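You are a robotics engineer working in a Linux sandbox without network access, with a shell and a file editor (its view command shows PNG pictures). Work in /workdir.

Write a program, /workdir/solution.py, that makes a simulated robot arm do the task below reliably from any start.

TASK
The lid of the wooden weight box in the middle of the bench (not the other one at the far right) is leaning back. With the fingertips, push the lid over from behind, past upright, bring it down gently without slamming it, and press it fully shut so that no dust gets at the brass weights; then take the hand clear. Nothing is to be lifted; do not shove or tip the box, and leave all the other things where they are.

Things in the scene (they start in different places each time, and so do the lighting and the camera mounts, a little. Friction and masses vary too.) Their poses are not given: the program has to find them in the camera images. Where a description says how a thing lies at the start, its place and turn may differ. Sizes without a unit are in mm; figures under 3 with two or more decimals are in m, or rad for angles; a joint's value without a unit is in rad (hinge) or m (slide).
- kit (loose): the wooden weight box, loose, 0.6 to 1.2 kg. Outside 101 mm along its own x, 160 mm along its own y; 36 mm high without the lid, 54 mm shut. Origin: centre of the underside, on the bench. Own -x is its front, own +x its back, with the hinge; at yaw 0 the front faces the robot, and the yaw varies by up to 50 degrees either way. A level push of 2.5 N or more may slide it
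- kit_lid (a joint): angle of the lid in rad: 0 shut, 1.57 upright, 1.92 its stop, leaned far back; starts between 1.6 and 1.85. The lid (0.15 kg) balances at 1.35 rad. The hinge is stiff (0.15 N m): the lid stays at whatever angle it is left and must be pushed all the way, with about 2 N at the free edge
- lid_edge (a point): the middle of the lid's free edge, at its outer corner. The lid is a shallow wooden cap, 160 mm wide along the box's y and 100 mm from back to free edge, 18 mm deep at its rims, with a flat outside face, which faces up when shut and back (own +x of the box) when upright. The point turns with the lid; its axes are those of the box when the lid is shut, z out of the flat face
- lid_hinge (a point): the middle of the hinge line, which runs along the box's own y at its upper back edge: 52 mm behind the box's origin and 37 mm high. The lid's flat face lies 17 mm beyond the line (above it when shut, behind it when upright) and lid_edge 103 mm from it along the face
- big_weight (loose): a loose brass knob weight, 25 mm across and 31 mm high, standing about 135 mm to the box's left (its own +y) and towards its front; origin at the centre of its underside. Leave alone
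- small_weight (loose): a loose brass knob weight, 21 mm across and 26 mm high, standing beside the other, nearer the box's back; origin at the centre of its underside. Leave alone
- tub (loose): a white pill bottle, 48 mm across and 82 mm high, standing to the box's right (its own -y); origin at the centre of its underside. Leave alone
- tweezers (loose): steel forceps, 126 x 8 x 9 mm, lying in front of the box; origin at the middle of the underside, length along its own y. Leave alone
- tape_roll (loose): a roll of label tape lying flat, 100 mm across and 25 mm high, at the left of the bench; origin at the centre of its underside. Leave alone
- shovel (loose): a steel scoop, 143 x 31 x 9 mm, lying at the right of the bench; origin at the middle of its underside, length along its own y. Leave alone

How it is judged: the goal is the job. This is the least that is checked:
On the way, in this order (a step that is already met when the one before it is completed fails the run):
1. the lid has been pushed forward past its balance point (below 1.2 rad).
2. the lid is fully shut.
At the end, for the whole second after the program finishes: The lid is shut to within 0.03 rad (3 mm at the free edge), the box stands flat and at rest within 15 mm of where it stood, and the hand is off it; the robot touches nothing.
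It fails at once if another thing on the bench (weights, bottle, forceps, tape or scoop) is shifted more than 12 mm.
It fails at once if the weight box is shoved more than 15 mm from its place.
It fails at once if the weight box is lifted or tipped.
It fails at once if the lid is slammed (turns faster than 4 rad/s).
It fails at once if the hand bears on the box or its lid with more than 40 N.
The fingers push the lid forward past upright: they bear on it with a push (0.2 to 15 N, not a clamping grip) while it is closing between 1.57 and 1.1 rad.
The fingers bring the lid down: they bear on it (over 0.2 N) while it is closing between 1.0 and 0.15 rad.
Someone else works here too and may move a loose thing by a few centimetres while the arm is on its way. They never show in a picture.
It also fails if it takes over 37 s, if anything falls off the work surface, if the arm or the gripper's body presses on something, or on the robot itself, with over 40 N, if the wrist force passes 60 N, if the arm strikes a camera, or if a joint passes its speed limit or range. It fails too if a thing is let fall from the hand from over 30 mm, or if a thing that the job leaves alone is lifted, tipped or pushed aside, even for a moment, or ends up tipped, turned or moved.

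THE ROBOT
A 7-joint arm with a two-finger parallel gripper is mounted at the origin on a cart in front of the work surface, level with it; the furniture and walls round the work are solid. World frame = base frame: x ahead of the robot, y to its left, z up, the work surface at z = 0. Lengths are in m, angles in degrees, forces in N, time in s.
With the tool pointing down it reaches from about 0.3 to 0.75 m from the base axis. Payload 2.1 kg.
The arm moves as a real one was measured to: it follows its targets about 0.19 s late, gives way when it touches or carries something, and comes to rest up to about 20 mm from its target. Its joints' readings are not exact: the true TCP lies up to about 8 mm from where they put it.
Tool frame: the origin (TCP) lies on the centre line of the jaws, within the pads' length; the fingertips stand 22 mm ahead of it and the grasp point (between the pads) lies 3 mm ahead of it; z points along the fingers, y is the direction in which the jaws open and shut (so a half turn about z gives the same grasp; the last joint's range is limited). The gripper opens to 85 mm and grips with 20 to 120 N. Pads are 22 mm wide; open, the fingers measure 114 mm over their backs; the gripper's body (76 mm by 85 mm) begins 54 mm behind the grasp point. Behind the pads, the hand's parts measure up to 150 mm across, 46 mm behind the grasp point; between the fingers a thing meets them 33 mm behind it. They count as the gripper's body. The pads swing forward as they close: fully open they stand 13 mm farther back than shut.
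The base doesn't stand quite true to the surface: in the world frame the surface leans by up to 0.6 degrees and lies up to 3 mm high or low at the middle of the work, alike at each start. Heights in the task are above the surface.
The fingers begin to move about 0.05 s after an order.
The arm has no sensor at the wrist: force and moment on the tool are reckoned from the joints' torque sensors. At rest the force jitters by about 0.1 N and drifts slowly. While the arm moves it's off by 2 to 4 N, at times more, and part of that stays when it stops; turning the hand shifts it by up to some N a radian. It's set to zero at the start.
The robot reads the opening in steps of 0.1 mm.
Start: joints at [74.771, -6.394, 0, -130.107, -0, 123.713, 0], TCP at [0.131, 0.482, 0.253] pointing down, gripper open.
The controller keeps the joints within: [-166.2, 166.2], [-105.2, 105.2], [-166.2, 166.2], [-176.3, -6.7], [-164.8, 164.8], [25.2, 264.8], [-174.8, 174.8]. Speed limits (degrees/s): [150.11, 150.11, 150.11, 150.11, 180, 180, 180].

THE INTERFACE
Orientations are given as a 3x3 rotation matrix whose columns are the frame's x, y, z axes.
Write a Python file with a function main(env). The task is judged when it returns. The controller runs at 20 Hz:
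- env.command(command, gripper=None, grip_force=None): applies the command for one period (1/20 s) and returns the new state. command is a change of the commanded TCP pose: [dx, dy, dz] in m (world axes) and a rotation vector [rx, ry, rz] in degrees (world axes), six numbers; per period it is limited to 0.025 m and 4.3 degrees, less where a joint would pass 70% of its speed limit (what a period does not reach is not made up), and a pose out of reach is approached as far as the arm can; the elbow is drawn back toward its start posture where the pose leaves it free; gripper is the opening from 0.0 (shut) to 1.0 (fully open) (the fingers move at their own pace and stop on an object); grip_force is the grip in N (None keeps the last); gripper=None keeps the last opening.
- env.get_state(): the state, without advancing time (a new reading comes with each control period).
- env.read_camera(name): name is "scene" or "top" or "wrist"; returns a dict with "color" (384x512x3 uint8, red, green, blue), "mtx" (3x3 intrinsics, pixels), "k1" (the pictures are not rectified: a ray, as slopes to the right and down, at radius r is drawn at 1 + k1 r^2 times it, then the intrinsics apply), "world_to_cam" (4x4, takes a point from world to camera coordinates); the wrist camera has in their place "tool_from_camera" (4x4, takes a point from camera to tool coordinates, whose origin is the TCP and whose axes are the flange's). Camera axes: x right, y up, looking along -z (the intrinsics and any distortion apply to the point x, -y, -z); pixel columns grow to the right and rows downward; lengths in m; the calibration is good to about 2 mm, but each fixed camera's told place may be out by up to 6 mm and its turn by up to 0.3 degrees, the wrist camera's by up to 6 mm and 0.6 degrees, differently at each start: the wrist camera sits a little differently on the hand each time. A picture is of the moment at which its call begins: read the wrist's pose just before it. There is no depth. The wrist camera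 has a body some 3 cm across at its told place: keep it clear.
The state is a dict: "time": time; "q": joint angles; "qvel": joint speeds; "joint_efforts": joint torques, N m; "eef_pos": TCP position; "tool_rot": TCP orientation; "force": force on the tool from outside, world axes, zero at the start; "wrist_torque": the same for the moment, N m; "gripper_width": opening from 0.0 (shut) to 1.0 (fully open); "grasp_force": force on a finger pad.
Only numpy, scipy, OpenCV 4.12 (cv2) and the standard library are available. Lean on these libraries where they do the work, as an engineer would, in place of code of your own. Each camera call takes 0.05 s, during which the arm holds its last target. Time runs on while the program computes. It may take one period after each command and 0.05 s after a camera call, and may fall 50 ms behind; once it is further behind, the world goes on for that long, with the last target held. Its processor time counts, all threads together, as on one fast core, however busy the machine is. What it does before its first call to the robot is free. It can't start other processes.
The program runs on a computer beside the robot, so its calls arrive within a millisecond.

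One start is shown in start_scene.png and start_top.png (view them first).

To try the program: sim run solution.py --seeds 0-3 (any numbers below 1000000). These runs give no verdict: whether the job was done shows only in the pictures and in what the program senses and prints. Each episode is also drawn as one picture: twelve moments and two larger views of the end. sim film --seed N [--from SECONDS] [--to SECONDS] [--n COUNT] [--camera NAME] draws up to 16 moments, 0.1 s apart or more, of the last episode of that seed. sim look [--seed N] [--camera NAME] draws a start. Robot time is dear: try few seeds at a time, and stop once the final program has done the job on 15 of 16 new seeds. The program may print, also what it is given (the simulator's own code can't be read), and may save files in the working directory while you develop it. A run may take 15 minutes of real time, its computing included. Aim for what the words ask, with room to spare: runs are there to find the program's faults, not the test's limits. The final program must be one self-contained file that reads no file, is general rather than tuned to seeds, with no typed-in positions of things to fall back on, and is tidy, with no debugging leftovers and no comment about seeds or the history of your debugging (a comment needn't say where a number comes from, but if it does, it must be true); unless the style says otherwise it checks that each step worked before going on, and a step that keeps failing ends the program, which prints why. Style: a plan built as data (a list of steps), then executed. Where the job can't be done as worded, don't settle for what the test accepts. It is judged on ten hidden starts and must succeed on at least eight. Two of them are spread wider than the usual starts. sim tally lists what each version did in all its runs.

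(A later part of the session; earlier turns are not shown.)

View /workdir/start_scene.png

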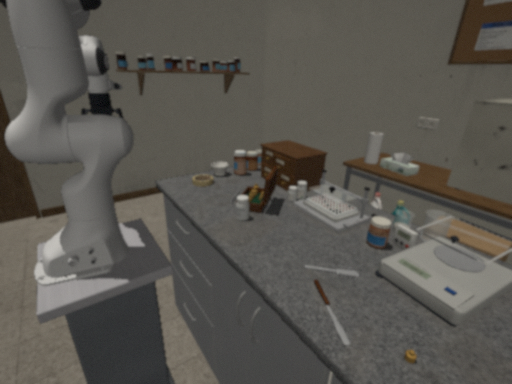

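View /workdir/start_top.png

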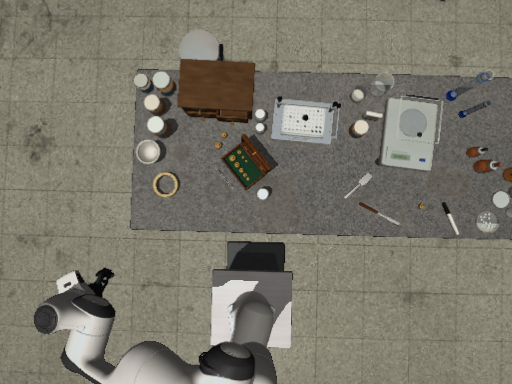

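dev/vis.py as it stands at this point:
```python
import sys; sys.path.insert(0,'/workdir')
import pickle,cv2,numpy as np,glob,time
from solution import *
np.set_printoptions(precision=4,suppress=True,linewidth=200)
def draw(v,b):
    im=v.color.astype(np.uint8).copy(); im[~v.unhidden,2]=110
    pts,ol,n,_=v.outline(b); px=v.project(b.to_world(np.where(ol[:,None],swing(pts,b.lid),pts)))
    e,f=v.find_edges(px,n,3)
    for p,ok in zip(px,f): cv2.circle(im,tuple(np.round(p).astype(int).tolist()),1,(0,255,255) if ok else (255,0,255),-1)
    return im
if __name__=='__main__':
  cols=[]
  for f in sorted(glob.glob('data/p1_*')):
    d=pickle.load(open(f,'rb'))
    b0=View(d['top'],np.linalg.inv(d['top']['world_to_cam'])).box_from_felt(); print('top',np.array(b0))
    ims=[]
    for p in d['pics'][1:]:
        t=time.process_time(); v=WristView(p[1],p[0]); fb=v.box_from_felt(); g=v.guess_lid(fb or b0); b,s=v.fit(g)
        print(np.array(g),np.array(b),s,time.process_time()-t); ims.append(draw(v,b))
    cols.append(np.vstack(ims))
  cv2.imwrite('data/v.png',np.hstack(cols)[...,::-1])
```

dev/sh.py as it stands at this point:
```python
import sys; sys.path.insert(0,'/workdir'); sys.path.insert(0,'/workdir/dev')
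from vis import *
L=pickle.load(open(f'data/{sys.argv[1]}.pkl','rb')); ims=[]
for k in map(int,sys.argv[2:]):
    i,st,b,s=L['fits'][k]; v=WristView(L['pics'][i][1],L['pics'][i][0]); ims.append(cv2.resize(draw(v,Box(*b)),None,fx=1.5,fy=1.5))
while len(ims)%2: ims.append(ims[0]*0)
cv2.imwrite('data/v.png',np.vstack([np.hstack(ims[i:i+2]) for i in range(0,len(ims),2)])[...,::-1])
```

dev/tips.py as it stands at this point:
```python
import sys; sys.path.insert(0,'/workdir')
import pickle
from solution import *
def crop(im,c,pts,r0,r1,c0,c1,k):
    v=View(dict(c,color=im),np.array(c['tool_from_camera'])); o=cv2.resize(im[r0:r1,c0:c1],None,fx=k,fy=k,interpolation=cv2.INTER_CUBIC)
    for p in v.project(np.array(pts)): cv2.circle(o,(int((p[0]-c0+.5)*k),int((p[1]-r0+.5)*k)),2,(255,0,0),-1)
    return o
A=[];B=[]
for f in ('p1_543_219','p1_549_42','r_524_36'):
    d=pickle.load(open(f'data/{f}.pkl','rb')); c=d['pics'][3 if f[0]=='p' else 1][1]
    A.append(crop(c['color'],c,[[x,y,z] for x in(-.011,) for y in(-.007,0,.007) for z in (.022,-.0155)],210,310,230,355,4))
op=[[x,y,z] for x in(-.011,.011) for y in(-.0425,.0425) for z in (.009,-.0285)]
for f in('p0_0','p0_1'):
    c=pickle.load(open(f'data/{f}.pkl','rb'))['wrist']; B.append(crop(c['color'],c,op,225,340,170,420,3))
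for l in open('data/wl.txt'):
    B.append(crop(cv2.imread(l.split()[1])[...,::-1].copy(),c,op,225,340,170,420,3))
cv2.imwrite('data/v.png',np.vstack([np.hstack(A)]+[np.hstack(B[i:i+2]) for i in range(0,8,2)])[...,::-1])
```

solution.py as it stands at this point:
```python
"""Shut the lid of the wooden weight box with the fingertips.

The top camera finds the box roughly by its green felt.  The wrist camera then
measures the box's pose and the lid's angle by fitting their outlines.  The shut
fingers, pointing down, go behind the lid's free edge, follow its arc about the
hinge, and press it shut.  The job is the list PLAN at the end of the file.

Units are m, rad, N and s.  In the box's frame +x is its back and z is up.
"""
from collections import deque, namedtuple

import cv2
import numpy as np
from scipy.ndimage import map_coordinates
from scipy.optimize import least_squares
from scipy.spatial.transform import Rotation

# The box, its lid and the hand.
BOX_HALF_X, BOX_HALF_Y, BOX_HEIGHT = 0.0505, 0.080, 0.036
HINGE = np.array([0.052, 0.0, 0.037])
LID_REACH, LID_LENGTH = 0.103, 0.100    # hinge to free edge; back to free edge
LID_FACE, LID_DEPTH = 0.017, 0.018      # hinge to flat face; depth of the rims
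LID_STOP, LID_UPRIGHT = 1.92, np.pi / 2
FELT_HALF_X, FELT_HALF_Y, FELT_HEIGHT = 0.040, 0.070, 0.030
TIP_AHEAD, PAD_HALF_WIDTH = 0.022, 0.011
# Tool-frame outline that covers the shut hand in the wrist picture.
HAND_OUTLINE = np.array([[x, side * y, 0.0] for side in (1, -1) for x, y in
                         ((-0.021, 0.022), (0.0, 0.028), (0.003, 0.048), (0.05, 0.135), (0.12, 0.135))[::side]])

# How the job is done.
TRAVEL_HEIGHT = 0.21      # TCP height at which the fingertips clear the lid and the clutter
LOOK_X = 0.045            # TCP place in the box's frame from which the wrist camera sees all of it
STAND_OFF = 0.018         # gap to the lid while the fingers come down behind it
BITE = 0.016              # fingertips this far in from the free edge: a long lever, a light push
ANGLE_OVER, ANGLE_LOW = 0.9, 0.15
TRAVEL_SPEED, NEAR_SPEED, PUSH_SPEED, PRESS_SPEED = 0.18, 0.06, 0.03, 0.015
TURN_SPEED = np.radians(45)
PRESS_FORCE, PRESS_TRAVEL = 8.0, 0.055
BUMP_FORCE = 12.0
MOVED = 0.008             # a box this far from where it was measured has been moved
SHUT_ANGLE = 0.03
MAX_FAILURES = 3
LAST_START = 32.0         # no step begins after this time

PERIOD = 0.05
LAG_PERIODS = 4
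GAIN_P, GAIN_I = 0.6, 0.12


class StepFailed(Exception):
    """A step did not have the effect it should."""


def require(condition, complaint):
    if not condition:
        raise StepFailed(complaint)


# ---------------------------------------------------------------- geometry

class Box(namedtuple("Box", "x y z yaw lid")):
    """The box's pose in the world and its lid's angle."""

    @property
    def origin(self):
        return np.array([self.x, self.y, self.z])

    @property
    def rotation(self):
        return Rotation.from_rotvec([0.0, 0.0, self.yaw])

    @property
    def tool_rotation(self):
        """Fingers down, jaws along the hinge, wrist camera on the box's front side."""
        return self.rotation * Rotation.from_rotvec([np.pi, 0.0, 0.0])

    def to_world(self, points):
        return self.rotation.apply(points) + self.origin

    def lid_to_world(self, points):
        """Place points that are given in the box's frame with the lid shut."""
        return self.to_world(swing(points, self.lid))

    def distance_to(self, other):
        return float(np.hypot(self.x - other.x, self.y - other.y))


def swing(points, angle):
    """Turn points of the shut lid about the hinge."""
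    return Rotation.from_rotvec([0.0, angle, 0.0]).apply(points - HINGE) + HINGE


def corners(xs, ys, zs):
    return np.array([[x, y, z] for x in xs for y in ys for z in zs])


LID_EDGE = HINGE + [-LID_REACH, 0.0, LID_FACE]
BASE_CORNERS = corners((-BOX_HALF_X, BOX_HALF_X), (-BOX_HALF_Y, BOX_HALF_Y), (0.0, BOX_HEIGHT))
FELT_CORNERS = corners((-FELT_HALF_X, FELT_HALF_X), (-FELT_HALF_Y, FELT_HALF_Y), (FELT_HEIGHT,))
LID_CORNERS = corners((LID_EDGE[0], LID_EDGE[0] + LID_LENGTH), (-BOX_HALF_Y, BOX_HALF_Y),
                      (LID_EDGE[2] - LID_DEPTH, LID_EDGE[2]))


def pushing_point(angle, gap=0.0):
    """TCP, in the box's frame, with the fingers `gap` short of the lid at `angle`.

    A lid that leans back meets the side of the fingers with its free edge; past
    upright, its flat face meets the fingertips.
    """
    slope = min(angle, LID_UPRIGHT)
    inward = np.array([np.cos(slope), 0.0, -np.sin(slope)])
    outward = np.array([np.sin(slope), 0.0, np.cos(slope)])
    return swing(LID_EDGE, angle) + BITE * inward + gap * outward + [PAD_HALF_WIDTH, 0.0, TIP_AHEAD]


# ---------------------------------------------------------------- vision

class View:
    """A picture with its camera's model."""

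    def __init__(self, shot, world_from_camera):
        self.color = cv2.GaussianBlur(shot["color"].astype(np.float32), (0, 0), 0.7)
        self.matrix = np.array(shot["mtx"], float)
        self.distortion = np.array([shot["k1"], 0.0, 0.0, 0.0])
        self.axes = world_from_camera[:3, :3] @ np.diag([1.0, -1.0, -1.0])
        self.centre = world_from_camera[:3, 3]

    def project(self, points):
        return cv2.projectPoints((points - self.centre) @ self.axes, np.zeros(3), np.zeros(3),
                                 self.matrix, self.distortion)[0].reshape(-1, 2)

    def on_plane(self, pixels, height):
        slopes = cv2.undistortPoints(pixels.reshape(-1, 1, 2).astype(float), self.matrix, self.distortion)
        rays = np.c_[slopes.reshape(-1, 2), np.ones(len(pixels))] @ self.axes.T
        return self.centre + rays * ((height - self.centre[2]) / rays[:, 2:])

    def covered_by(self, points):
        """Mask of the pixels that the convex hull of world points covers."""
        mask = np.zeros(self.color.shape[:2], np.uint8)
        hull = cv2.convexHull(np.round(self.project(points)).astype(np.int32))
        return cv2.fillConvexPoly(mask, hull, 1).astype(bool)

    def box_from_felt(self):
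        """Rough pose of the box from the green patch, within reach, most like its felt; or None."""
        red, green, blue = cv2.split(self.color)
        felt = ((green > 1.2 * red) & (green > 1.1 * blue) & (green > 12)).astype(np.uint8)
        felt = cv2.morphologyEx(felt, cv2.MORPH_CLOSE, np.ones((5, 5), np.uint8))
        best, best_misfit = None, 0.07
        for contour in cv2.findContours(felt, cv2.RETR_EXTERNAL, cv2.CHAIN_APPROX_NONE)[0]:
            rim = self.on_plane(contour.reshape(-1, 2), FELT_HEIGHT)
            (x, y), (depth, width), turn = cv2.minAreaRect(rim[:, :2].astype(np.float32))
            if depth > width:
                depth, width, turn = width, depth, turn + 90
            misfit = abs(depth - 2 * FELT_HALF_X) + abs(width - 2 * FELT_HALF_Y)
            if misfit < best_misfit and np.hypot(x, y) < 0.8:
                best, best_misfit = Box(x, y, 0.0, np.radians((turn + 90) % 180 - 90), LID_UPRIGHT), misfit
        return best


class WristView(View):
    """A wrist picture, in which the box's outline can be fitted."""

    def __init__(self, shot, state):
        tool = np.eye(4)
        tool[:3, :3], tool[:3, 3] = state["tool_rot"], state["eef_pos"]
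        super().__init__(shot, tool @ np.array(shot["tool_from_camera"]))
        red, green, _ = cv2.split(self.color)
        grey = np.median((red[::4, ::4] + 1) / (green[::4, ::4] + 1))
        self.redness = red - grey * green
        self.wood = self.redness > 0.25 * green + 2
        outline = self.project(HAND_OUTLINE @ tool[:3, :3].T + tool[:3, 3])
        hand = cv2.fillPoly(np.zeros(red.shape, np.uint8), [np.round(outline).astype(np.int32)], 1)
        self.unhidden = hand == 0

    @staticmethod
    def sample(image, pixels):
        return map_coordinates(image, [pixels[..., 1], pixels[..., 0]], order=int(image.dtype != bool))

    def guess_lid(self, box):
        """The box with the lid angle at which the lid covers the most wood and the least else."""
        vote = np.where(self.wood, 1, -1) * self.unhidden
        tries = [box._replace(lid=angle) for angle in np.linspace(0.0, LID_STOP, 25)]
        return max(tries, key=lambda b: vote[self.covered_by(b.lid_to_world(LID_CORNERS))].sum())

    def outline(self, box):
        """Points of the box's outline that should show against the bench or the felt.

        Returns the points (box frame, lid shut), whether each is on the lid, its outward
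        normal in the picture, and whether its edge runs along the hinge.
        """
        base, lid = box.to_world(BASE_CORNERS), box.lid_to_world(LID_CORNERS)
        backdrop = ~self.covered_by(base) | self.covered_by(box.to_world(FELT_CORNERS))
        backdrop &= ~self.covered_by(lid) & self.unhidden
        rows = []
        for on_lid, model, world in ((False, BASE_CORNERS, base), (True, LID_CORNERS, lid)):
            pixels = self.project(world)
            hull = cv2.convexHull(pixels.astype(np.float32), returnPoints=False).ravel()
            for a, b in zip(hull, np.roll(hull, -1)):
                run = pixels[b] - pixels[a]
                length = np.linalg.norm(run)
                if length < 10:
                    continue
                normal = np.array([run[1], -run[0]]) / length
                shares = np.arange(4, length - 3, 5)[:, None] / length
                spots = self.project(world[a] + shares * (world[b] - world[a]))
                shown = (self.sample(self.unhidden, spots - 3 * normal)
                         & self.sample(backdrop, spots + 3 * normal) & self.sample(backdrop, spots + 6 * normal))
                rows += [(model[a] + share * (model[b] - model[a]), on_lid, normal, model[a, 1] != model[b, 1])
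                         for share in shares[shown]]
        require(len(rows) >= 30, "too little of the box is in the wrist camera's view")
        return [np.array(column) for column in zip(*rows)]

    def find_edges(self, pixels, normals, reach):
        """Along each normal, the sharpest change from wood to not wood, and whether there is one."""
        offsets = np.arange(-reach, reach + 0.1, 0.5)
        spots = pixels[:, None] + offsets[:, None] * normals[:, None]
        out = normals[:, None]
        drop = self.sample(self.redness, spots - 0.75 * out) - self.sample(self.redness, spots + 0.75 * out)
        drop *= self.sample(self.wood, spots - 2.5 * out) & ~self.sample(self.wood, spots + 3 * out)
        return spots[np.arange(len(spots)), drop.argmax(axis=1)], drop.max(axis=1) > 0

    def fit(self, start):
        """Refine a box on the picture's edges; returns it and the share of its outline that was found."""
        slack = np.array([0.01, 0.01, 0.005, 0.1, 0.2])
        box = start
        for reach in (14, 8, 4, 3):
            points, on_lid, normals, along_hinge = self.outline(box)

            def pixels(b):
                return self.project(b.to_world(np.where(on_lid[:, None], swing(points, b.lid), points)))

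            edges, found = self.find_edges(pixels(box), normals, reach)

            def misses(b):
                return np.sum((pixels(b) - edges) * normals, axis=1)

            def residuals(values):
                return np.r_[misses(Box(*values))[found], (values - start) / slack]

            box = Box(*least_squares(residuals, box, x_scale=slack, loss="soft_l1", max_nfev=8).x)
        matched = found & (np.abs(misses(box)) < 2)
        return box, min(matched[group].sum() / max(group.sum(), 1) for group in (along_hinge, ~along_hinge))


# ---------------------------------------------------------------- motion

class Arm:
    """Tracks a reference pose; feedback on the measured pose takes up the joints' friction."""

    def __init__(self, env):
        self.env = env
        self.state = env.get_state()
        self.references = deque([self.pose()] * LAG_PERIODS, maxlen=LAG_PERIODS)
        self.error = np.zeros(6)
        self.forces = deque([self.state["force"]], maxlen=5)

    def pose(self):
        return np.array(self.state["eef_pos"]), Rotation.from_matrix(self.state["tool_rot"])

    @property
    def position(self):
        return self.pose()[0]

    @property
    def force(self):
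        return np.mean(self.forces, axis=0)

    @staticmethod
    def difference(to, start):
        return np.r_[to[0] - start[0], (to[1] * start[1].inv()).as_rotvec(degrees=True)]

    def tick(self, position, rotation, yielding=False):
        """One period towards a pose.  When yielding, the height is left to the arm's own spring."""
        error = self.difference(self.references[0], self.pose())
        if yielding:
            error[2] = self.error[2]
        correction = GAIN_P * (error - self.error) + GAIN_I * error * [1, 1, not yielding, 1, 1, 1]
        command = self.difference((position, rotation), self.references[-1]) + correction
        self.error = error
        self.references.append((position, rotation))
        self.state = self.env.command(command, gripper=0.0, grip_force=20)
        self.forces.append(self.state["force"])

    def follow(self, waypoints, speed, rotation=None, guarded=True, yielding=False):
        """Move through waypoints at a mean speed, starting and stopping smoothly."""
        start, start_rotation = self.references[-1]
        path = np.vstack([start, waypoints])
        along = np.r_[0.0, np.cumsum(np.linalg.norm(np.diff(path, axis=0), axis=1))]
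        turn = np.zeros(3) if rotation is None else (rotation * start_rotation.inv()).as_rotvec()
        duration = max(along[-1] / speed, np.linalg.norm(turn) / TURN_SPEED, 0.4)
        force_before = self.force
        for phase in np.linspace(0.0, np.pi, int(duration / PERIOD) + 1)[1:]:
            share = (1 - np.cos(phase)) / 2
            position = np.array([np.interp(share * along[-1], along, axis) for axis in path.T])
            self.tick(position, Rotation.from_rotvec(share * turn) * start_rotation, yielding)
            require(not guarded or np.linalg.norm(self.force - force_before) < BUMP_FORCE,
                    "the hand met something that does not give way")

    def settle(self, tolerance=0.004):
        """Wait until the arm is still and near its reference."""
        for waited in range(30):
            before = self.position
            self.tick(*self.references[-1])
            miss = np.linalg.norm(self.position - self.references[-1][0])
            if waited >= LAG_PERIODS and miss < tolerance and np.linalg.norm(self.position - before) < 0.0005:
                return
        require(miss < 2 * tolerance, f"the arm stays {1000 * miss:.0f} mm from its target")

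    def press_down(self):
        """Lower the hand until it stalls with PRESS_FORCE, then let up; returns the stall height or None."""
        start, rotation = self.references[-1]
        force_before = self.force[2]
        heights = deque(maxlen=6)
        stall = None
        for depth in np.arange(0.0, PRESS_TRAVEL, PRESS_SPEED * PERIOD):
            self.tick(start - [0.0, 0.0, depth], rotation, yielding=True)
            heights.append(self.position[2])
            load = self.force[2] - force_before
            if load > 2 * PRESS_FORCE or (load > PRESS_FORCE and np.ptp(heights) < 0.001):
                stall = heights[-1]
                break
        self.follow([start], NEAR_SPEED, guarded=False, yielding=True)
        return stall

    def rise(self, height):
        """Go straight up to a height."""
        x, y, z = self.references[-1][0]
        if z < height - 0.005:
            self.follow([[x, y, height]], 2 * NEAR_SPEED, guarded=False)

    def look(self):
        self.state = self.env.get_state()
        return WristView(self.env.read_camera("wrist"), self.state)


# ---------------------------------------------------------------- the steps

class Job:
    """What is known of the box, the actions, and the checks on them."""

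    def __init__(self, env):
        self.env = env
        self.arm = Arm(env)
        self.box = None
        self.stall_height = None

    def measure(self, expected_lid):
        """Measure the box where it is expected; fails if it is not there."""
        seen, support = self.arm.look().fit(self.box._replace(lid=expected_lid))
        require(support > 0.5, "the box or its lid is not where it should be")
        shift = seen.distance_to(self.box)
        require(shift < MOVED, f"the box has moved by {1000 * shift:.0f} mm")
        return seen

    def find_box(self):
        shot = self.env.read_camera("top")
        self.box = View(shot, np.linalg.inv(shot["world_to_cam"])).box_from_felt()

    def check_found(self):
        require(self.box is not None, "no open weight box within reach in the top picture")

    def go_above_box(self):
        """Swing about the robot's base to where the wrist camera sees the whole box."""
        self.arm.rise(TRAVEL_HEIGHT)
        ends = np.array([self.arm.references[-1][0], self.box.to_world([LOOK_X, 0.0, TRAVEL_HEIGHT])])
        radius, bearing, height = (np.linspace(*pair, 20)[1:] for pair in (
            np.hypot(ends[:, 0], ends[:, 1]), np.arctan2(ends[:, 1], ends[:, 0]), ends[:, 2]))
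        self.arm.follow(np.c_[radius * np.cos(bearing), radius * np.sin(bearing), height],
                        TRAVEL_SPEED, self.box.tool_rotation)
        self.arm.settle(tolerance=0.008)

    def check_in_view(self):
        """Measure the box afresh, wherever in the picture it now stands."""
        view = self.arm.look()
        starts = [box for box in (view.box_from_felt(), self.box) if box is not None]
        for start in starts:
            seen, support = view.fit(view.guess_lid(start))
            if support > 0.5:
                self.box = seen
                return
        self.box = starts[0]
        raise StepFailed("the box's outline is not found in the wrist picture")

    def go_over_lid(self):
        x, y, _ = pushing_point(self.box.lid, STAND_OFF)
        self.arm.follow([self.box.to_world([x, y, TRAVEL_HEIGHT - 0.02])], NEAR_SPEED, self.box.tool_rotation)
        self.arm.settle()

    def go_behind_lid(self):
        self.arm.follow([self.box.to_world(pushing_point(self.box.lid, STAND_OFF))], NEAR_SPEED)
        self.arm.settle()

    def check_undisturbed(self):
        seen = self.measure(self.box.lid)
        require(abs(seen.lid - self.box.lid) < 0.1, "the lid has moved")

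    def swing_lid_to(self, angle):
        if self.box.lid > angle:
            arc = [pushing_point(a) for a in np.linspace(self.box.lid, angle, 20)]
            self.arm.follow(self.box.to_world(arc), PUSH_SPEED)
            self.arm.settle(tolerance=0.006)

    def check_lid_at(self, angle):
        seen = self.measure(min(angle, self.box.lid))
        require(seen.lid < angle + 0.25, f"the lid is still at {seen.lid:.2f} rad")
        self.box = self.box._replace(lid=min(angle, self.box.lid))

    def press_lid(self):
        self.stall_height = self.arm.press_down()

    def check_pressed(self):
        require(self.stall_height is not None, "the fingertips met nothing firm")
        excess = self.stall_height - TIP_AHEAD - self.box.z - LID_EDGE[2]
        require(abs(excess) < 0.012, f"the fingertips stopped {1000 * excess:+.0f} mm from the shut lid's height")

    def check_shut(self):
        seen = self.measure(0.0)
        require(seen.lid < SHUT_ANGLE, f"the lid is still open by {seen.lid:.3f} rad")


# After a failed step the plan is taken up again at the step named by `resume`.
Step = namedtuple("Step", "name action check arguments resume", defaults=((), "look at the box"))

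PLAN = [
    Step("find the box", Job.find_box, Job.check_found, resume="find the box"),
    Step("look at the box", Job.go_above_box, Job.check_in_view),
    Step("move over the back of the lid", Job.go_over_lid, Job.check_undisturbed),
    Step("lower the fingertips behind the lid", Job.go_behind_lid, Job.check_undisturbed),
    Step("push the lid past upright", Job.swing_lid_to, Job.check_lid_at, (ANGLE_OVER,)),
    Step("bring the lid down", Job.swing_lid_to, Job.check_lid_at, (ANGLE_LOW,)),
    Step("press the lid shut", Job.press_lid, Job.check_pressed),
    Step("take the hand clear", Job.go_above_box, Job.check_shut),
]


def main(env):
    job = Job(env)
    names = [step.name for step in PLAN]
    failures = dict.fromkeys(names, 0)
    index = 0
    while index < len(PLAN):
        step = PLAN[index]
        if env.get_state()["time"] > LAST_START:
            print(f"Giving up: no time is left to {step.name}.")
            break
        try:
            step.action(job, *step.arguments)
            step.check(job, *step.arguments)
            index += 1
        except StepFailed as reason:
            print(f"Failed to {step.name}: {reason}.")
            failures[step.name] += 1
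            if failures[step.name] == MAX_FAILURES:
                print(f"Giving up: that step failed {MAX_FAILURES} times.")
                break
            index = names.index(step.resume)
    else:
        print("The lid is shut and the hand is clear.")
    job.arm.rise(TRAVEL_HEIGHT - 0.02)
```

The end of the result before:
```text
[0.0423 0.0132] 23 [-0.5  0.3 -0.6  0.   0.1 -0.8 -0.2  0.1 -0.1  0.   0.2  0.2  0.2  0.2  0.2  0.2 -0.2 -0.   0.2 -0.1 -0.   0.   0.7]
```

```bash
cd /workdir; cat > solution.py <<'E'
"""Shut the lid of the wooden weight box with the fingertips.

The top camera finds the box roughly by its green felt.  The wrist camera then
measures the box's pose and the lid's angle by fitting their outlines.  The shut
fingers go behind the lid's free edge, push it over, follow it down and press it
shut.  The job is the list PLAN at the end of the file.

The box slides almost as easily as its lid turns, and the pads stick to the wood.
So the push acts on the very edge, where the lever is longest.  It climbs more
steeply than the edge while the lid leans back, and from about upright it bears
downward, which holds the box on the bench.

Units are m, rad, N and s.  In the box's frame +x is its back and z is up.
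"""
from collections import deque, namedtuple

import cv2
import numpy as np
from scipy.ndimage import map_coordinates
from scipy.optimize import least_squares
from scipy.spatial.transform import Rotation

# The box, its lid and the hand.
BOX_HALF_X, BOX_HALF_Y, BOX_HEIGHT = 0.0505, 0.080, 0.036
HINGE = np.array([0.052, 0.0, 0.037])
LID_REACH, LID_LENGTH = 0.103, 0.100    # hinge to free edge; back to free edge
LID_FACE, LID_DEPTH = 0.017, 0.018      # hinge to flat face; depth of the rims
LID_STOP, LID_UPRIGHT = 1.92, np.pi / 2
FELT_HALF_X, FELT_HALF_Y, FELT_HEIGHT = 0.0423, 0.072, 0.013
TIP_AHEAD, OPEN_TIP_AHEAD, PAD_HALF_WIDTH, JAW_HALF_OPENING = 0.022, 0.009, 0.011, 0.0425
# Tool-frame outline that covers the shut hand in the wrist picture.
HAND_OUTLINE = np.array([[x, side * y, 0.0] for side in (1, -1) for x, y in
                         ((-0.024, 0.020), (-0.005, 0.026), (-0.002, 0.046), (0.045, 0.135), (0.12, 0.135))[::side]])

# How the job is done.
TRAVEL_HEIGHT, HOVER_HEIGHT = 0.21, 0.185   # TCP heights that clear the clutter; the lid
LOOK_X = 0.045                              # TCP place in the box's frame for seeing all of it
TILT = np.radians(10)                       # the hand leans towards the box's front
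STAND_OFF = 0.011                           # gap to the lid while the fingers come down behind it
UPRIGHT_BITE, LOWERING_BITE = 0.012, 0.019  # how far the fingertips reach past the free edge
RISING_SLOPE, FALLING_SLOPE = 0.65, -0.2    # of the push: height gained per length travelled
ANGLE_RAISED, ANGLE_OVER, ANGLE_LOW = 1.66, 1.25, 0.15
TRAVEL_SPEED, NEAR_SPEED, APPROACH_SPEED = 0.18, 0.06, 0.04
PUSH_SPEED, LOWERING_SPEED, PRESS_SPEED = 0.016, 0.03, 0.015
TURN_SPEED = np.radians(45)
PRESS_FORCE, PRESS_TRAVEL = 7.0, 0.05
BUMP_FORCE = 12.0
MOVED = 0.006                               # a box this far from where it was measured has moved
SHUT_ANGLE = 0.025
LAST_START = 33.0                           # no step begins after this time

# Tracking.
PERIOD, LAG_PERIODS = 0.05, 4
GAIN_P, GAIN_I = 0.6, 0.12
FRICTION_LEAD = 0.004                       # the target runs this far ahead in the direction of travel


class StepFailed(Exception):
    """A step did not have the effect it should."""


def require(condition, complaint):
    if not condition:
        raise StepFailed(complaint)


# ---------------------------------------------------------------- geometry

class Box(namedtuple("Box", "x y z yaw lid")):
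    """The box's pose in the world and its lid's angle."""

    @property
    def origin(self):
        return np.array([self.x, self.y, self.z])

    @property
    def rotation(self):
        return Rotation.from_rotvec([0.0, 0.0, self.yaw])

    def tool_rotation(self, tilt):
        """Fingers down, jaws along the hinge, wrist camera on the box's front side."""
        return Rotation.from_euler("xyz", [np.pi, -tilt, self.yaw])

    def to_world(self, points):
        return self.rotation.apply(points) + self.origin

    def lid_to_world(self, points):
        """Place points that are given in the box's frame with the lid shut."""
        return self.to_world(swing(points, self.lid))

    def distance_to(self, other):
        return float(np.hypot(self.x - other.x, self.y - other.y))


def swing(points, angle):
    """Turn points of the shut lid about the hinge."""
    return Rotation.from_rotvec([0.0, angle, 0.0]).apply(points - HINGE) + HINGE


def corners(xs, ys, zs):
    return np.array([[x, y, z] for x in xs for y in ys for z in zs])


LID_EDGE = HINGE + [-LID_REACH, 0.0, LID_FACE]
BASE_CORNERS = corners((-BOX_HALF_X, BOX_HALF_X), (-BOX_HALF_Y, BOX_HALF_Y), (0.0, BOX_HEIGHT))
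LID_CORNERS = corners((LID_EDGE[0], LID_EDGE[0] + LID_LENGTH), (-BOX_HALF_Y, BOX_HALF_Y),
                      (LID_EDGE[2] - LID_DEPTH, LID_EDGE[2]))
FELT_CORNERS, MOUTH_CORNERS = (corners((-FELT_HALF_X, FELT_HALF_X), (-FELT_HALF_Y, FELT_HALF_Y), (z,))
                               for z in (FELT_HEIGHT, BOX_HEIGHT))
TIP_TO_TCP = Rotation.from_rotvec([0.0, -TILT, 0.0]).apply([PAD_HALF_WIDTH, 0.0, TIP_AHEAD])


def touching_point(angle, bite):
    """TCP, in the box's frame, with the fingers on the lid and their tips `bite` past its edge.

    The lid's edge meets the side of the fingers until the lid lies flat along
    them; below that angle its face meets the fingertips.
    """
    lean = min(angle, LID_UPRIGHT - TILT)
    return swing(LID_EDGE, angle) + bite * np.array([np.cos(lean), 0.0, -np.sin(lean)]) + TIP_TO_TCP


def heading(slope):
    """Travel per unit of distance towards the box's front."""
    return np.array([-1.0, 0.0, slope])


def starting_point(angle):
    """TCP, in the box's frame, just short of the lid on the line along which it will be pushed."""
    if angle <= ANGLE_OVER:
        return touching_point(angle, LOWERING_BITE) + STAND_OFF * np.array([np.sin(angle), 0.0, np.cos(angle)])
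    if angle <= ANGLE_RAISED:
        return touching_point(angle, UPRIGHT_BITE) - STAND_OFF * heading(FALLING_SLOPE)
    top = touching_point(ANGLE_RAISED - 0.05, UPRIGHT_BITE)
    run = touching_point(angle, UPRIGHT_BITE)[0] - top[0] + STAND_OFF
    return top - run * heading(RISING_SLOPE)


# ---------------------------------------------------------------- vision

class View:
    """A picture with its camera's model."""

    def __init__(self, shot, world_from_camera):
        self.color = cv2.GaussianBlur(shot["color"].astype(np.float32), (0, 0), 0.7)
        self.matrix = np.array(shot["mtx"], float)
        self.distortion = np.array([shot["k1"], 0.0, 0.0, 0.0])
        self.axes = world_from_camera[:3, :3] @ np.diag([1.0, -1.0, -1.0])
        self.centre = world_from_camera[:3, 3]

    def project(self, points):
        return cv2.projectPoints((points - self.centre) @ self.axes, np.zeros(3), np.zeros(3),
                                 self.matrix, self.distortion)[0].reshape(-1, 2)

    def on_plane(self, pixels, height):
        slopes = cv2.undistortPoints(pixels.reshape(-1, 1, 2).astype(float), self.matrix, self.distortion)
        rays = np.c_[slopes.reshape(-1, 2), np.ones(len(pixels))] @ self.axes.T
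        return self.centre + rays * ((height - self.centre[2]) / rays[:, 2:])

    def covered_by(self, points):
        """Mask of the pixels that the convex hull of world points covers."""
        mask = np.zeros(self.color.shape[:2], np.uint8)
        hull = cv2.convexHull(np.round(self.project(points)).astype(np.int32))
        return cv2.fillConvexPoly(mask, hull, 1).astype(bool)

    def box_from_felt(self):
        """Rough pose of the box from the green patch, within reach, most like its felt; or None."""
        red, green, blue = cv2.split(self.color)
        felt = ((green > 1.2 * red) & (green > 1.1 * blue) & (green > 12)).astype(np.uint8)
        felt = cv2.morphologyEx(felt, cv2.MORPH_CLOSE, np.ones((5, 5), np.uint8))
        best, best_misfit = None, 0.07
        for contour in cv2.findContours(felt, cv2.RETR_EXTERNAL, cv2.CHAIN_APPROX_NONE)[0]:
            rim = self.on_plane(contour.reshape(-1, 2), FELT_HEIGHT)
            (x, y), (depth, width), turn = cv2.minAreaRect(rim[:, :2].astype(np.float32))
            if depth > width:
                depth, width, turn = width, depth, turn + 90
            misfit = abs(depth - 2 * FELT_HALF_X) + abs(width - 2 * FELT_HALF_Y)
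            if misfit < best_misfit and np.hypot(x, y) < 0.8:
                best, best_misfit = Box(x, y, 0.0, np.radians((turn + 90) % 180 - 90), LID_UPRIGHT), misfit
        return best


def locate_wrist_camera(shot):
    """The camera's mount, shifted so that it sees the open, dark fingertips where they are; or None."""
    mount = np.array(shot["tool_from_camera"], float)
    view = View(shot, mount)
    grey = view.color.mean(axis=2)
    zoom, margin = 4, 28
    tips, seen = [], []
    for side in (1, -1):
        tip = corners((-PAD_HALF_WIDTH, PAD_HALF_WIDTH), (side * JAW_HALF_OPENING,), (OPEN_TIP_AHEAD,))
        told = view.project(tip)
        low, high = told.min(axis=0).astype(int) - margin, told.max(axis=0).astype(int) + margin
        patch = cv2.resize(grey[low[1]:high[1], low[0]:high[0]], None, fx=zoom, fy=zoom)
        dark = patch < np.mean(np.percentile(patch, [3, 80]))
        _, _, stats, _ = cv2.connectedComponentsWithStats(dark.astype(np.uint8))
        if len(stats) < 2:
            return None
        left, top, width, _, _ = stats[1 + stats[1:, cv2.CC_STAT_AREA].argmax()]
        inner = left + width if told[0, 0] < view.matrix[0, 2] else left
        tips.append(tip)
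        seen += [low[1] + top / zoom - 0.5, low[0] + inner / zoom - 0.5]

    def misses(shift):
        # A finger's near corner is its highest point in the picture, its far corner its innermost.
        return np.array([view.project(tip - shift)[[0, 1], [1, 0]] for tip in tips]).ravel() - seen

    fit = least_squares(misses, np.zeros(3), x_scale=0.001)
    if np.abs(fit.fun).max() > 2 or np.linalg.norm(fit.x) > 0.016:
        return None
    mount[:3, 3] += fit.x
    return mount


class WristView(View):
    """A wrist picture, in which the box's outline can be fitted."""

    def __init__(self, shot, state, mount):
        tool = np.eye(4)
        tool[:3, :3], tool[:3, 3] = state["tool_rot"], state["eef_pos"]
        super().__init__(shot, tool @ mount)
        red, green, _ = cv2.split(self.color)
        grey = np.median((red[::4, ::4] + 1) / (green[::4, ::4] + 1))
        self.redness = red - min(grey, 1.25) * green
        self.wood = self.redness > 0.25 * green + 2
        outline = self.project(HAND_OUTLINE @ tool[:3, :3].T + tool[:3, 3])
        hand = cv2.fillPoly(np.zeros(red.shape, np.uint8), [np.round(outline).astype(np.int32)], 1)
        self.unhidden = hand == 0

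    @staticmethod
    def sample(image, pixels):
        return map_coordinates(image, [pixels[..., 1], pixels[..., 0]], order=int(image.dtype != bool))

    def guess_lid(self, box):
        """The box with the lid angle at which the lid covers the most wood and the least else."""
        vote = np.where(self.wood, 1, -1) * self.unhidden
        tries = [box._replace(lid=angle) for angle in np.linspace(0.0, LID_STOP, 25)]
        return max(tries, key=lambda b: vote[self.covered_by(b.lid_to_world(LID_CORNERS))].sum())

    def wooden_edges(self, box):
        """The silhouettes of base and lid, and the felt's back edge, as (from, to, is on the lid).

        In the picture, the wood lies to the right of each.
        """
        edges = []
        for model, place, on_lid in ((BASE_CORNERS, box.to_world, False), (LID_CORNERS, box.lid_to_world, True)):
            hull = cv2.convexHull(self.project(place(model)).astype(np.float32), returnPoints=False).ravel()
            edges += [(model[a], model[b], on_lid) for a, b in zip(hull, np.roll(hull, -1))]
        sees_back_wall = box.rotation.inv().apply(self.centre - box.origin)[0] < FELT_HALF_X
        return edges + [(*(FELT_CORNERS if sees_back_wall else MOUTH_CORNERS)[2:], False)]

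    def outline(self, box):
        """Points of the box's edges that should show against the bench or the felt.

        Returns the points (box frame, lid shut), whether each is on the lid, its outward
        normal in the picture, and whether its edge runs along the hinge.
        """
        felt = self.covered_by(box.to_world(FELT_CORNERS)) & self.covered_by(box.to_world(MOUTH_CORNERS))
        lid = self.covered_by(box.lid_to_world(LID_CORNERS))
        backdrop = (felt | ~self.covered_by(box.to_world(BASE_CORNERS))) & ~lid & self.unhidden
        rows = []
        for a, b, on_lid in self.wooden_edges(box):
            place = box.lid_to_world if on_lid else box.to_world
            run = np.diff(self.project(place(np.array([a, b]))), axis=0)[0]
            length = np.linalg.norm(run)
            if length < 10:
                continue
            normal = np.array([run[1], -run[0]]) / length
            points = a + np.arange(4, length - 3, 5)[:, None] / length * (b - a)
            spots = self.project(place(points))
            shown = (self.sample(self.unhidden if on_lid else self.unhidden & ~lid, spots - 3 * normal)
                     & self.sample(backdrop, spots + 3 * normal) & self.sample(backdrop, spots + 6 * normal))
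            rows += [(point, on_lid, normal, a[1] != b[1]) for point in points[shown]]
        require(len(rows) >= 30, "too little of the box is in the wrist camera's view")
        return [np.array(column) for column in zip(*rows)]

    def find_edges(self, pixels, normals, reach):
        """Along each normal, the sharpest change from wood to not wood, and whether there is one."""
        out = normals[:, None]
        spots = pixels[:, None] + np.arange(-reach, reach + 0.1, 0.5)[:, None] * out
        drop = self.sample(self.redness, spots - 0.75 * out) - self.sample(self.redness, spots + 0.75 * out)
        drop *= self.sample(self.wood, spots - 2.5 * out) & ~self.sample(self.wood, spots + 3 * out)
        return spots[np.arange(len(spots)), drop.argmax(axis=1)], drop.max(axis=1) > 0

    def fit(self, start):
        """Refine a box on the picture's edges; returns it and the share of its outline that was found."""
        slack = np.array([0.01, 0.01, 0.005, 0.1, 0.2])
        box = start
        for reach in (14, 8, 4, 3):
            points, on_lid, normals, along_hinge = self.outline(box)

            def pixels(b):
                return self.project(b.to_world(np.where(on_lid[:, None], swing(points, b.lid), points)))

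            edges, found = self.find_edges(pixels(box), normals, reach)

            def misses(b):
                return np.sum((pixels(b) - edges) * normals, axis=1)

            def residuals(values):
                return np.r_[misses(Box(*values))[found], (values - start) / slack]

            box = Box(*least_squares(residuals, box, x_scale=slack, loss="soft_l1", max_nfev=8).x)
        matched = found & (np.abs(misses(box)) < 2)
        # An edge in front of other brown things cannot show, and counts for half a miss.
        weight = np.where(~matched & self.sample(self.wood, pixels(box) + 5 * normals), 0.5, 1.0)
        return box, min(matched[group].sum() / max(weight[group].sum(), 1) for group in (along_hinge, ~along_hinge))


# ---------------------------------------------------------------- motion

class Arm:
    """Tracks a reference pose; a lead and feedback on the measured pose take up the joints' friction."""

    def __init__(self, env):
        self.env = env
        self.state = env.get_state()
        self.references = deque([self.pose()] * LAG_PERIODS, maxlen=LAG_PERIODS)
        self.error = np.zeros(6)
        self.lead = np.zeros(3)
        self.forces = deque([self.state["force"]], maxlen=5)

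    def pose(self):
        return np.array(self.state["eef_pos"]), Rotation.from_matrix(self.state["tool_rot"])

    @property
    def position(self):
        return np.array(self.state["eef_pos"])

    @property
    def force(self):
        return np.mean(self.forces, axis=0)

    @staticmethod
    def difference(to, start):
        return np.r_[to[0] - start[0], (to[1] * start[1].inv()).as_rotvec(degrees=True)]

    def tick(self, position, rotation, yielding=False):
        """One period towards a pose.  When yielding, errors are left to the arm's own spring."""
        command = self.difference((position, rotation), self.references[-1])
        if not yielding:
            error = self.difference(self.references[0], self.pose())
            lead = np.clip(self.lead + 2 * command[:3], -FRICTION_LEAD, FRICTION_LEAD)
            command += GAIN_P * (error - self.error) + GAIN_I * error + np.r_[lead - self.lead, 0, 0, 0]
            self.error, self.lead = error, lead
        self.references.append((position, rotation))
        self.state = self.env.command(command, gripper=0.0, grip_force=20)
        self.forces.append(self.state["force"])

    def require_no_bump(self, force_before):
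        require(np.linalg.norm(self.force - force_before) < BUMP_FORCE,
                "the hand met something that does not give way")

    def follow(self, waypoints, speed, rotation=None, guarded=True, yielding=False):
        """Move through waypoints at a mean speed, starting and stopping smoothly."""
        start, start_rotation = self.references[-1]
        path = np.vstack([start, waypoints])
        along = np.r_[0.0, np.cumsum(np.linalg.norm(np.diff(path, axis=0), axis=1))]
        turn = np.zeros(3) if rotation is None else (rotation * start_rotation.inv()).as_rotvec()
        duration = max(along[-1] / speed, np.linalg.norm(turn) / TURN_SPEED, 0.4)
        force_before = self.force
        for phase in np.linspace(0.0, np.pi, int(duration / PERIOD) + 1)[1:]:
            share = (1 - np.cos(phase)) / 2
            position = np.array([np.interp(share * along[-1], along, axis) for axis in path.T])
            self.tick(position, Rotation.from_rotvec(share * turn) * start_rotation, yielding)
            if guarded:
                self.require_no_bump(force_before)

    def advance(self, velocity, periods):
        for _ in range(periods):
            position, rotation = self.references[-1]
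            self.tick(position + velocity * PERIOD, rotation)

    def settle(self, tolerance):
        """Wait until the arm is still and near its reference."""
        for waited in range(30):
            before = self.position
            self.tick(*self.references[-1])
            miss = np.linalg.norm(self.position - self.references[-1][0])
            if waited >= LAG_PERIODS and miss < tolerance and np.linalg.norm(self.position - before) < 0.0005:
                return
        require(miss < 2 * tolerance, f"the arm stays {1000 * miss:.0f} mm from its target")

    def press_down(self):
        """Lower the hand until it stalls with PRESS_FORCE, then let up; returns the stall height or None."""
        start, rotation = self.references[-1]
        force_before = self.force[2]
        heights = deque(maxlen=6)
        stall = None
        for depth in np.arange(0.0, PRESS_TRAVEL, PRESS_SPEED * PERIOD):
            self.tick(start - [0.0, 0.0, depth], rotation, yielding=True)
            heights.append(self.position[2])
            load = self.force[2] - force_before
            if load > 2 * PRESS_FORCE or (load > PRESS_FORCE and np.ptp(heights) < 0.001):
                stall = heights[-1]
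                break
        self.follow([start], NEAR_SPEED, guarded=False, yielding=True)
        return stall

    def rise(self, height):
        """Go straight up to a height."""
        x, y, z = self.references[-1][0]
        if z < height - 0.005:
            self.follow([[x, y, height]], 1.5 * NEAR_SPEED, guarded=False)


# ---------------------------------------------------------------- the steps

class Job:
    """What is known of the box, the actions, and the checks on them."""

    def __init__(self, env):
        self.env = env
        self.arm = Arm(env)
        self.mount = None
        self.box = None
        self.stall_height = None

    def look(self):
        state = self.env.get_state()
        return WristView(self.env.read_camera("wrist"), state, self.mount)

    def measure(self, expected_lid):
        """Measure the box where it is expected; fails if it is not there."""
        seen, support = self.look().fit(self.box._replace(lid=expected_lid))
        require(support > 0.5, "the box or its lid is not where it should be")
        shift = seen.distance_to(self.box)
        require(shift < MOVED, f"the box has moved by {1000 * shift:.0f} mm")
        return seen

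    def calibrate(self):
        shot = self.env.read_camera("wrist")
        self.mount = locate_wrist_camera(shot)
        if self.mount is None:
            print("The fingertips were not made out; using the wrist camera's told place.")
            self.mount = np.array(shot["tool_from_camera"], float)

    def find_box(self):
        shot = self.env.read_camera("top")
        self.box = View(shot, np.linalg.inv(shot["world_to_cam"])).box_from_felt()

    def check_found(self):
        require(self.box is not None, "no open weight box within reach in the top picture")

    def go_above_box(self):
        """Swing about the robot's base to where the wrist camera sees the whole box."""
        self.arm.rise(HOVER_HEIGHT)
        ends = np.array([self.arm.references[-1][0], self.box.to_world([LOOK_X, 0.0, TRAVEL_HEIGHT])])
        radius, bearing, height = (np.linspace(*pair, 20)[1:] for pair in (
            np.hypot(ends[:, 0], ends[:, 1]), np.arctan2(ends[:, 1], ends[:, 0]), ends[:, 2]))
        self.arm.follow(np.c_[radius * np.cos(bearing), radius * np.sin(bearing), height],
                        TRAVEL_SPEED, self.box.tool_rotation(0.0))
        self.arm.settle(0.008)

    def check_in_view(self):
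        """Measure the box afresh, wherever in the picture it now stands."""
        view = self.look()
        starts = [box for box in (view.box_from_felt(), self.box) if box is not None]
        for start in starts:
            seen, support = view.fit(view.guess_lid(start))
            if support > 0.5:
                self.box = seen
                return
        self.box = starts[0]
        raise StepFailed("the box's outline is not found in the wrist picture")

    def go_over_lid(self):
        x, y, _ = starting_point(self.box.lid)
        self.arm.follow([self.box.to_world([x, y, HOVER_HEIGHT])], NEAR_SPEED, self.box.tool_rotation(TILT))
        self.arm.settle(0.005)

    def go_behind_lid(self):
        self.arm.follow([self.box.to_world(starting_point(self.box.lid))], APPROACH_SPEED)
        self.arm.settle(0.003)

    def check_undisturbed(self):
        seen = self.measure(self.box.lid)
        require(abs(seen.lid - self.box.lid) < 0.1, "the lid has moved")
        self.box = seen._replace(lid=self.box.lid)

    def push_lid(self, angle, slope):
        """Push along a straight slope until the lid is at `angle`, watching that the box stays put."""
        velocity = PUSH_SPEED * self.box.rotation.apply(heading(slope))
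        limit = touching_point(angle, UPRIGHT_BITE)[0] - 0.012
        force_before = self.arm.force
        while self.box.lid > angle and self.box.rotation.inv().apply(self.arm.position - self.box.origin)[0] > limit:
            self.arm.advance(velocity, 4)
            self.arm.require_no_bump(force_before)
            self.box = self.box._replace(lid=self.measure(self.box.lid).lid)

    def check_pushed(self, angle, _slope):
        require(self.box.lid <= angle, f"the lid is still at {self.box.lid:.2f} rad")

    def lower_lid(self):
        if self.box.lid > ANGLE_LOW:
            first = max(self.box.lid - 0.1, ANGLE_LOW)
            arc = [touching_point(angle, LOWERING_BITE) for angle in np.linspace(first, ANGLE_LOW, 20)]
            self.arm.follow(self.box.to_world(arc), LOWERING_SPEED)
            self.arm.settle(0.006)

    def check_lowered(self):
        self.box = self.measure(min(ANGLE_LOW, self.box.lid))
        require(self.box.lid < 2 * ANGLE_LOW, f"the lid is still at {self.box.lid:.2f} rad")

    def press_lid(self):
        self.stall_height = self.arm.press_down()

    def check_pressed(self):
        require(self.stall_height is not None, "the fingertips met nothing firm")
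        excess = self.stall_height - self.box.z - touching_point(0.0, LOWERING_BITE)[2]
        require(abs(excess) < 0.008, f"the fingertips stopped {1000 * excess:+.0f} mm from the shut lid's height")

    def go_clear(self):
        self.arm.rise(HOVER_HEIGHT)
        self.arm.settle(0.008)

    def check_shut(self):
        seen = self.measure(0.0)
        require(seen.lid < SHUT_ANGLE, f"the lid is still open by {seen.lid:.3f} rad")


# A step may be tried `tries` times; after a failure the plan is taken up again at `resume`.
Step = namedtuple("Step", "name action check arguments tries resume", defaults=((), 3, "look at the box"))

PLAN = [
    Step("find the box", Job.find_box, Job.check_found, resume="find the box"),
    Step("look at the box", Job.go_above_box, Job.check_in_view),
    Step("move over the back of the lid", Job.go_over_lid, Job.check_undisturbed),
    Step("lower the fingertips behind the lid", Job.go_behind_lid, Job.check_undisturbed),
    Step("raise the lid towards upright", Job.push_lid, Job.check_pushed, (ANGLE_RAISED, RISING_SLOPE), tries=2),
    Step("push the lid past its balance", Job.push_lid, Job.check_pushed, (ANGLE_OVER, FALLING_SLOPE), tries=2),
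    Step("bring the lid down", Job.lower_lid, Job.check_lowered),
    Step("press the lid shut", Job.press_lid, Job.check_pressed),
    Step("take the hand clear", Job.go_clear, Job.check_shut),
]


def main(env):
    job = Job(env)
    job.calibrate()
    names = [step.name for step in PLAN]
    failures = dict.fromkeys(names, 0)
    index = 0
    while index < len(PLAN):
        step = PLAN[index]
        if env.get_state()["time"] > LAST_START:
            print(f"Giving up: no time is left to {step.name}.")
            break
        try:
            step.action(job, *step.arguments)
            step.check(job, *step.arguments)
            index += 1
        except StepFailed as reason:
            print(f"Failed to {step.name}: {reason}.")
            failures[step.name] += 1
            if failures[step.name] == step.tries:
                print(f"Giving up: that step failed {step.tries} times.")
                break
            index = names.index(step.resume)
    else:
        print("The lid is shut and the hand is clear.")
    job.arm.rise(HOVER_HEIGHT)
E
cat > dev/off.py <<'E'
import sys; sys.path.insert(0,'/workdir'); sys.path.insert(0,'/workdir/dev')
from vis import *
for f in('p0_0','p0_1'):
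    c=pickle.load(open(f'data/{f}.pkl','rb'))['wrist']; print(f,(locate_wrist_camera(c)-c['tool_from_camera'])[:3,3]*1000)
for l in open('data/wl.txt'):
    c['color']=cv2.imread(l.split()[1])[...,::-1].copy(); print(l.split()[0],(locate_wrist_camera(c)-c['tool_from_camera'])[:3,3]*1000)
ims=[]
for f in sorted(glob.glob('data/p1_*')):
    d=pickle.load(open(f,'rb')); m=locate_wrist_camera(d['pics'][0][1]); print(f,(m-c['tool_from_camera'])[:3,3]*1000)
    for p in d['pics'][1:]:
        t=time.process_time(); v=WristView(p[1],p[0],m); g=v.guess_lid(v.box_from_felt()); b,s=v.fit(g)
        print(np.array(g),np.array(b),s,time.process_time()-t)
    ims.append(draw(v,b))
L=pickle.load(open('data/r_549_42.pkl','rb'))
for k,(i,st,b0,s) in enumerate(L['fits']):
    v=WristView(L['pics'][i][1],L['pics'][i][0],m); b0=Box(*b0); b0=Box(*b0.to_world([-0.006,0,0.002]),b0.yaw,b0.lid); b,s=v.fit(b0); print(k,np.array(b),s)
    if k in(2,7,8,11): ims.append(draw(v,b))
cv2.imwrite('data/v.png',np.vstack([np.hstack(ims[:3]),np.hstack(ims[3:])])[...,::-1])
for t in(1.85,1.75,1.67,1.62,1.0): print(t,starting_point(t),starting_point(t)-TIP_TO_TCP-swing(LID_EDGE,t))
E
python3 dev/off.py
```

View /workdir/data/v.png

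```text
p0_0 [-4.6832 -5.264   4.5479]
p0_1 [-5.8142  0.3781  4.8736]
10 [-6.1751 -4.9969  0.3888]
11 [-7.3589  0.2793  1.7174]
20 [-2.2638 -0.9004  5.5032]
23 [-3.9732 -0.7259  8.1725]
25 [-4.9587 -4.9559  4.1651]
30 [-5.7232 -1.3055  1.1026]
data/p1_543_219.pkl [-4.6836 -5.2647  4.5393]
[0.559  0.2108 0.     0.9854 1.68  ] [ 0.5587  0.2118 -0.0029  0.9909  1.6561] 1.0 0.05960343400000001
[0.5582 0.2111 0.     0.98   1.68  ] [ 0.5581  0.2119 -0.0024  0.9899  1.6527] 0.9315068493150684 0.058927042000000096
[0.5585 0.2104 0.     0.9801 1.68  ] [ 0.5586  0.2115 -0.0032  0.9852  1.6421] 0.9014084507042254 0.057856488999999955
[0.5581 0.2127 0.     0.9815 1.76  ] [ 0.558   0.2136 -0.0026  0.9901  1.6761] 0.9696969696969697 0.06097742400000006
data/p1_549_42.pkl [-7.0265 -0.6054  2.8156]
[ 0.5541  0.0382  0.     -0.4292  1.6   ] [ 0.5549  0.0382 -0.0017 -0.4296  1.6152] 1.0 0.055434511000000075
[ 0.5524  0.0388  0.     -0.4313  1.6   ] [ 0.5532  0.0387 -0.0014 -0.4299  1.6198] 0.9583333333333334 0.05881345400000004
[ 0.552   0.0378  0.     -0.4316  1.6   ] [ 0.5529  0.0377 -0.0025 -0.4295  1.6113] 0.9041095890410958 0.057385883000000026
[ 0.5541  0.0391  0.     -0.4241  1.68  ] [ 0.5547  0.0391 -0.0018 -0.4272  1.6255] 1.0 0.0566045260000001
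0 [ 0.5534  0.0388 -0.0013 -0.4299  1.6213] 1.0
1 [ 0.5528  0.0378 -0.0023 -0.4295  1.6107] 0.9210526315789473
2 [ 0.5525  0.0383 -0.0018 -0.4287  1.6091] 0.8585858585858586
3 [ 0.5553  0.0371 -0.001  -0.4449  0.9026] 0.4766355140186916
4 [ 0.5206  0.0529  0.0039 -0.4535  1.3492] 0.5873015873015873
5 [ 0.5186  0.054  -0.0013 -0.4394  1.4064] 0.9821428571428571
6 [ 0.518   0.0545 -0.0012 -0.4388  1.4074] 0.7640449438202247
7 [ 0.515   0.0572 -0.0006 -0.441   1.0521] 0.9824561403508771
8 [ 0.5159  0.0579  0.0009 -0.4429  0.169 ] 0.9629629629629629
9 [ 0.5188  0.0557 -0.0013 -0.4412 -0.0147] 0.9692307692307692
10 [ 0.5189  0.0556 -0.0012 -0.4412 -0.0184] 0.9846153846153847
11 [ 0.5201  0.0567 -0.001  -0.4406 -0.013 ] 0.9743589743589743
12 [ 0.5184  0.0581 -0.0002 -0.4389 -0.0115] 1.0
13 [ 0.5184  0.058   0.0001 -0.4388 -0.0156] 0.9791666666666666
14 [ 0.5185  0.058   0.0001 -0.4384 -0.0149] 0.9791666666666666
15 [ 0.5188  0.0558 -0.0008 -0.4408 -0.0223] 0.9846153846153847
1.85 [0.1168 0.     0.1285] [ 0.0131  0.     -0.0264]
1.75 [0.1072 0.     0.1347] [ 0.0131  0.     -0.0242]
1.67 [0.0992 0.     0.1399] [ 0.0131  0.     -0.0215]
1.62 [0.0941 0.     0.153 ] [ 0.0131  0.     -0.0096]
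1.0 [0.0372 0.     0.1464] [ 0.0195  0.     -0.01  ]
```

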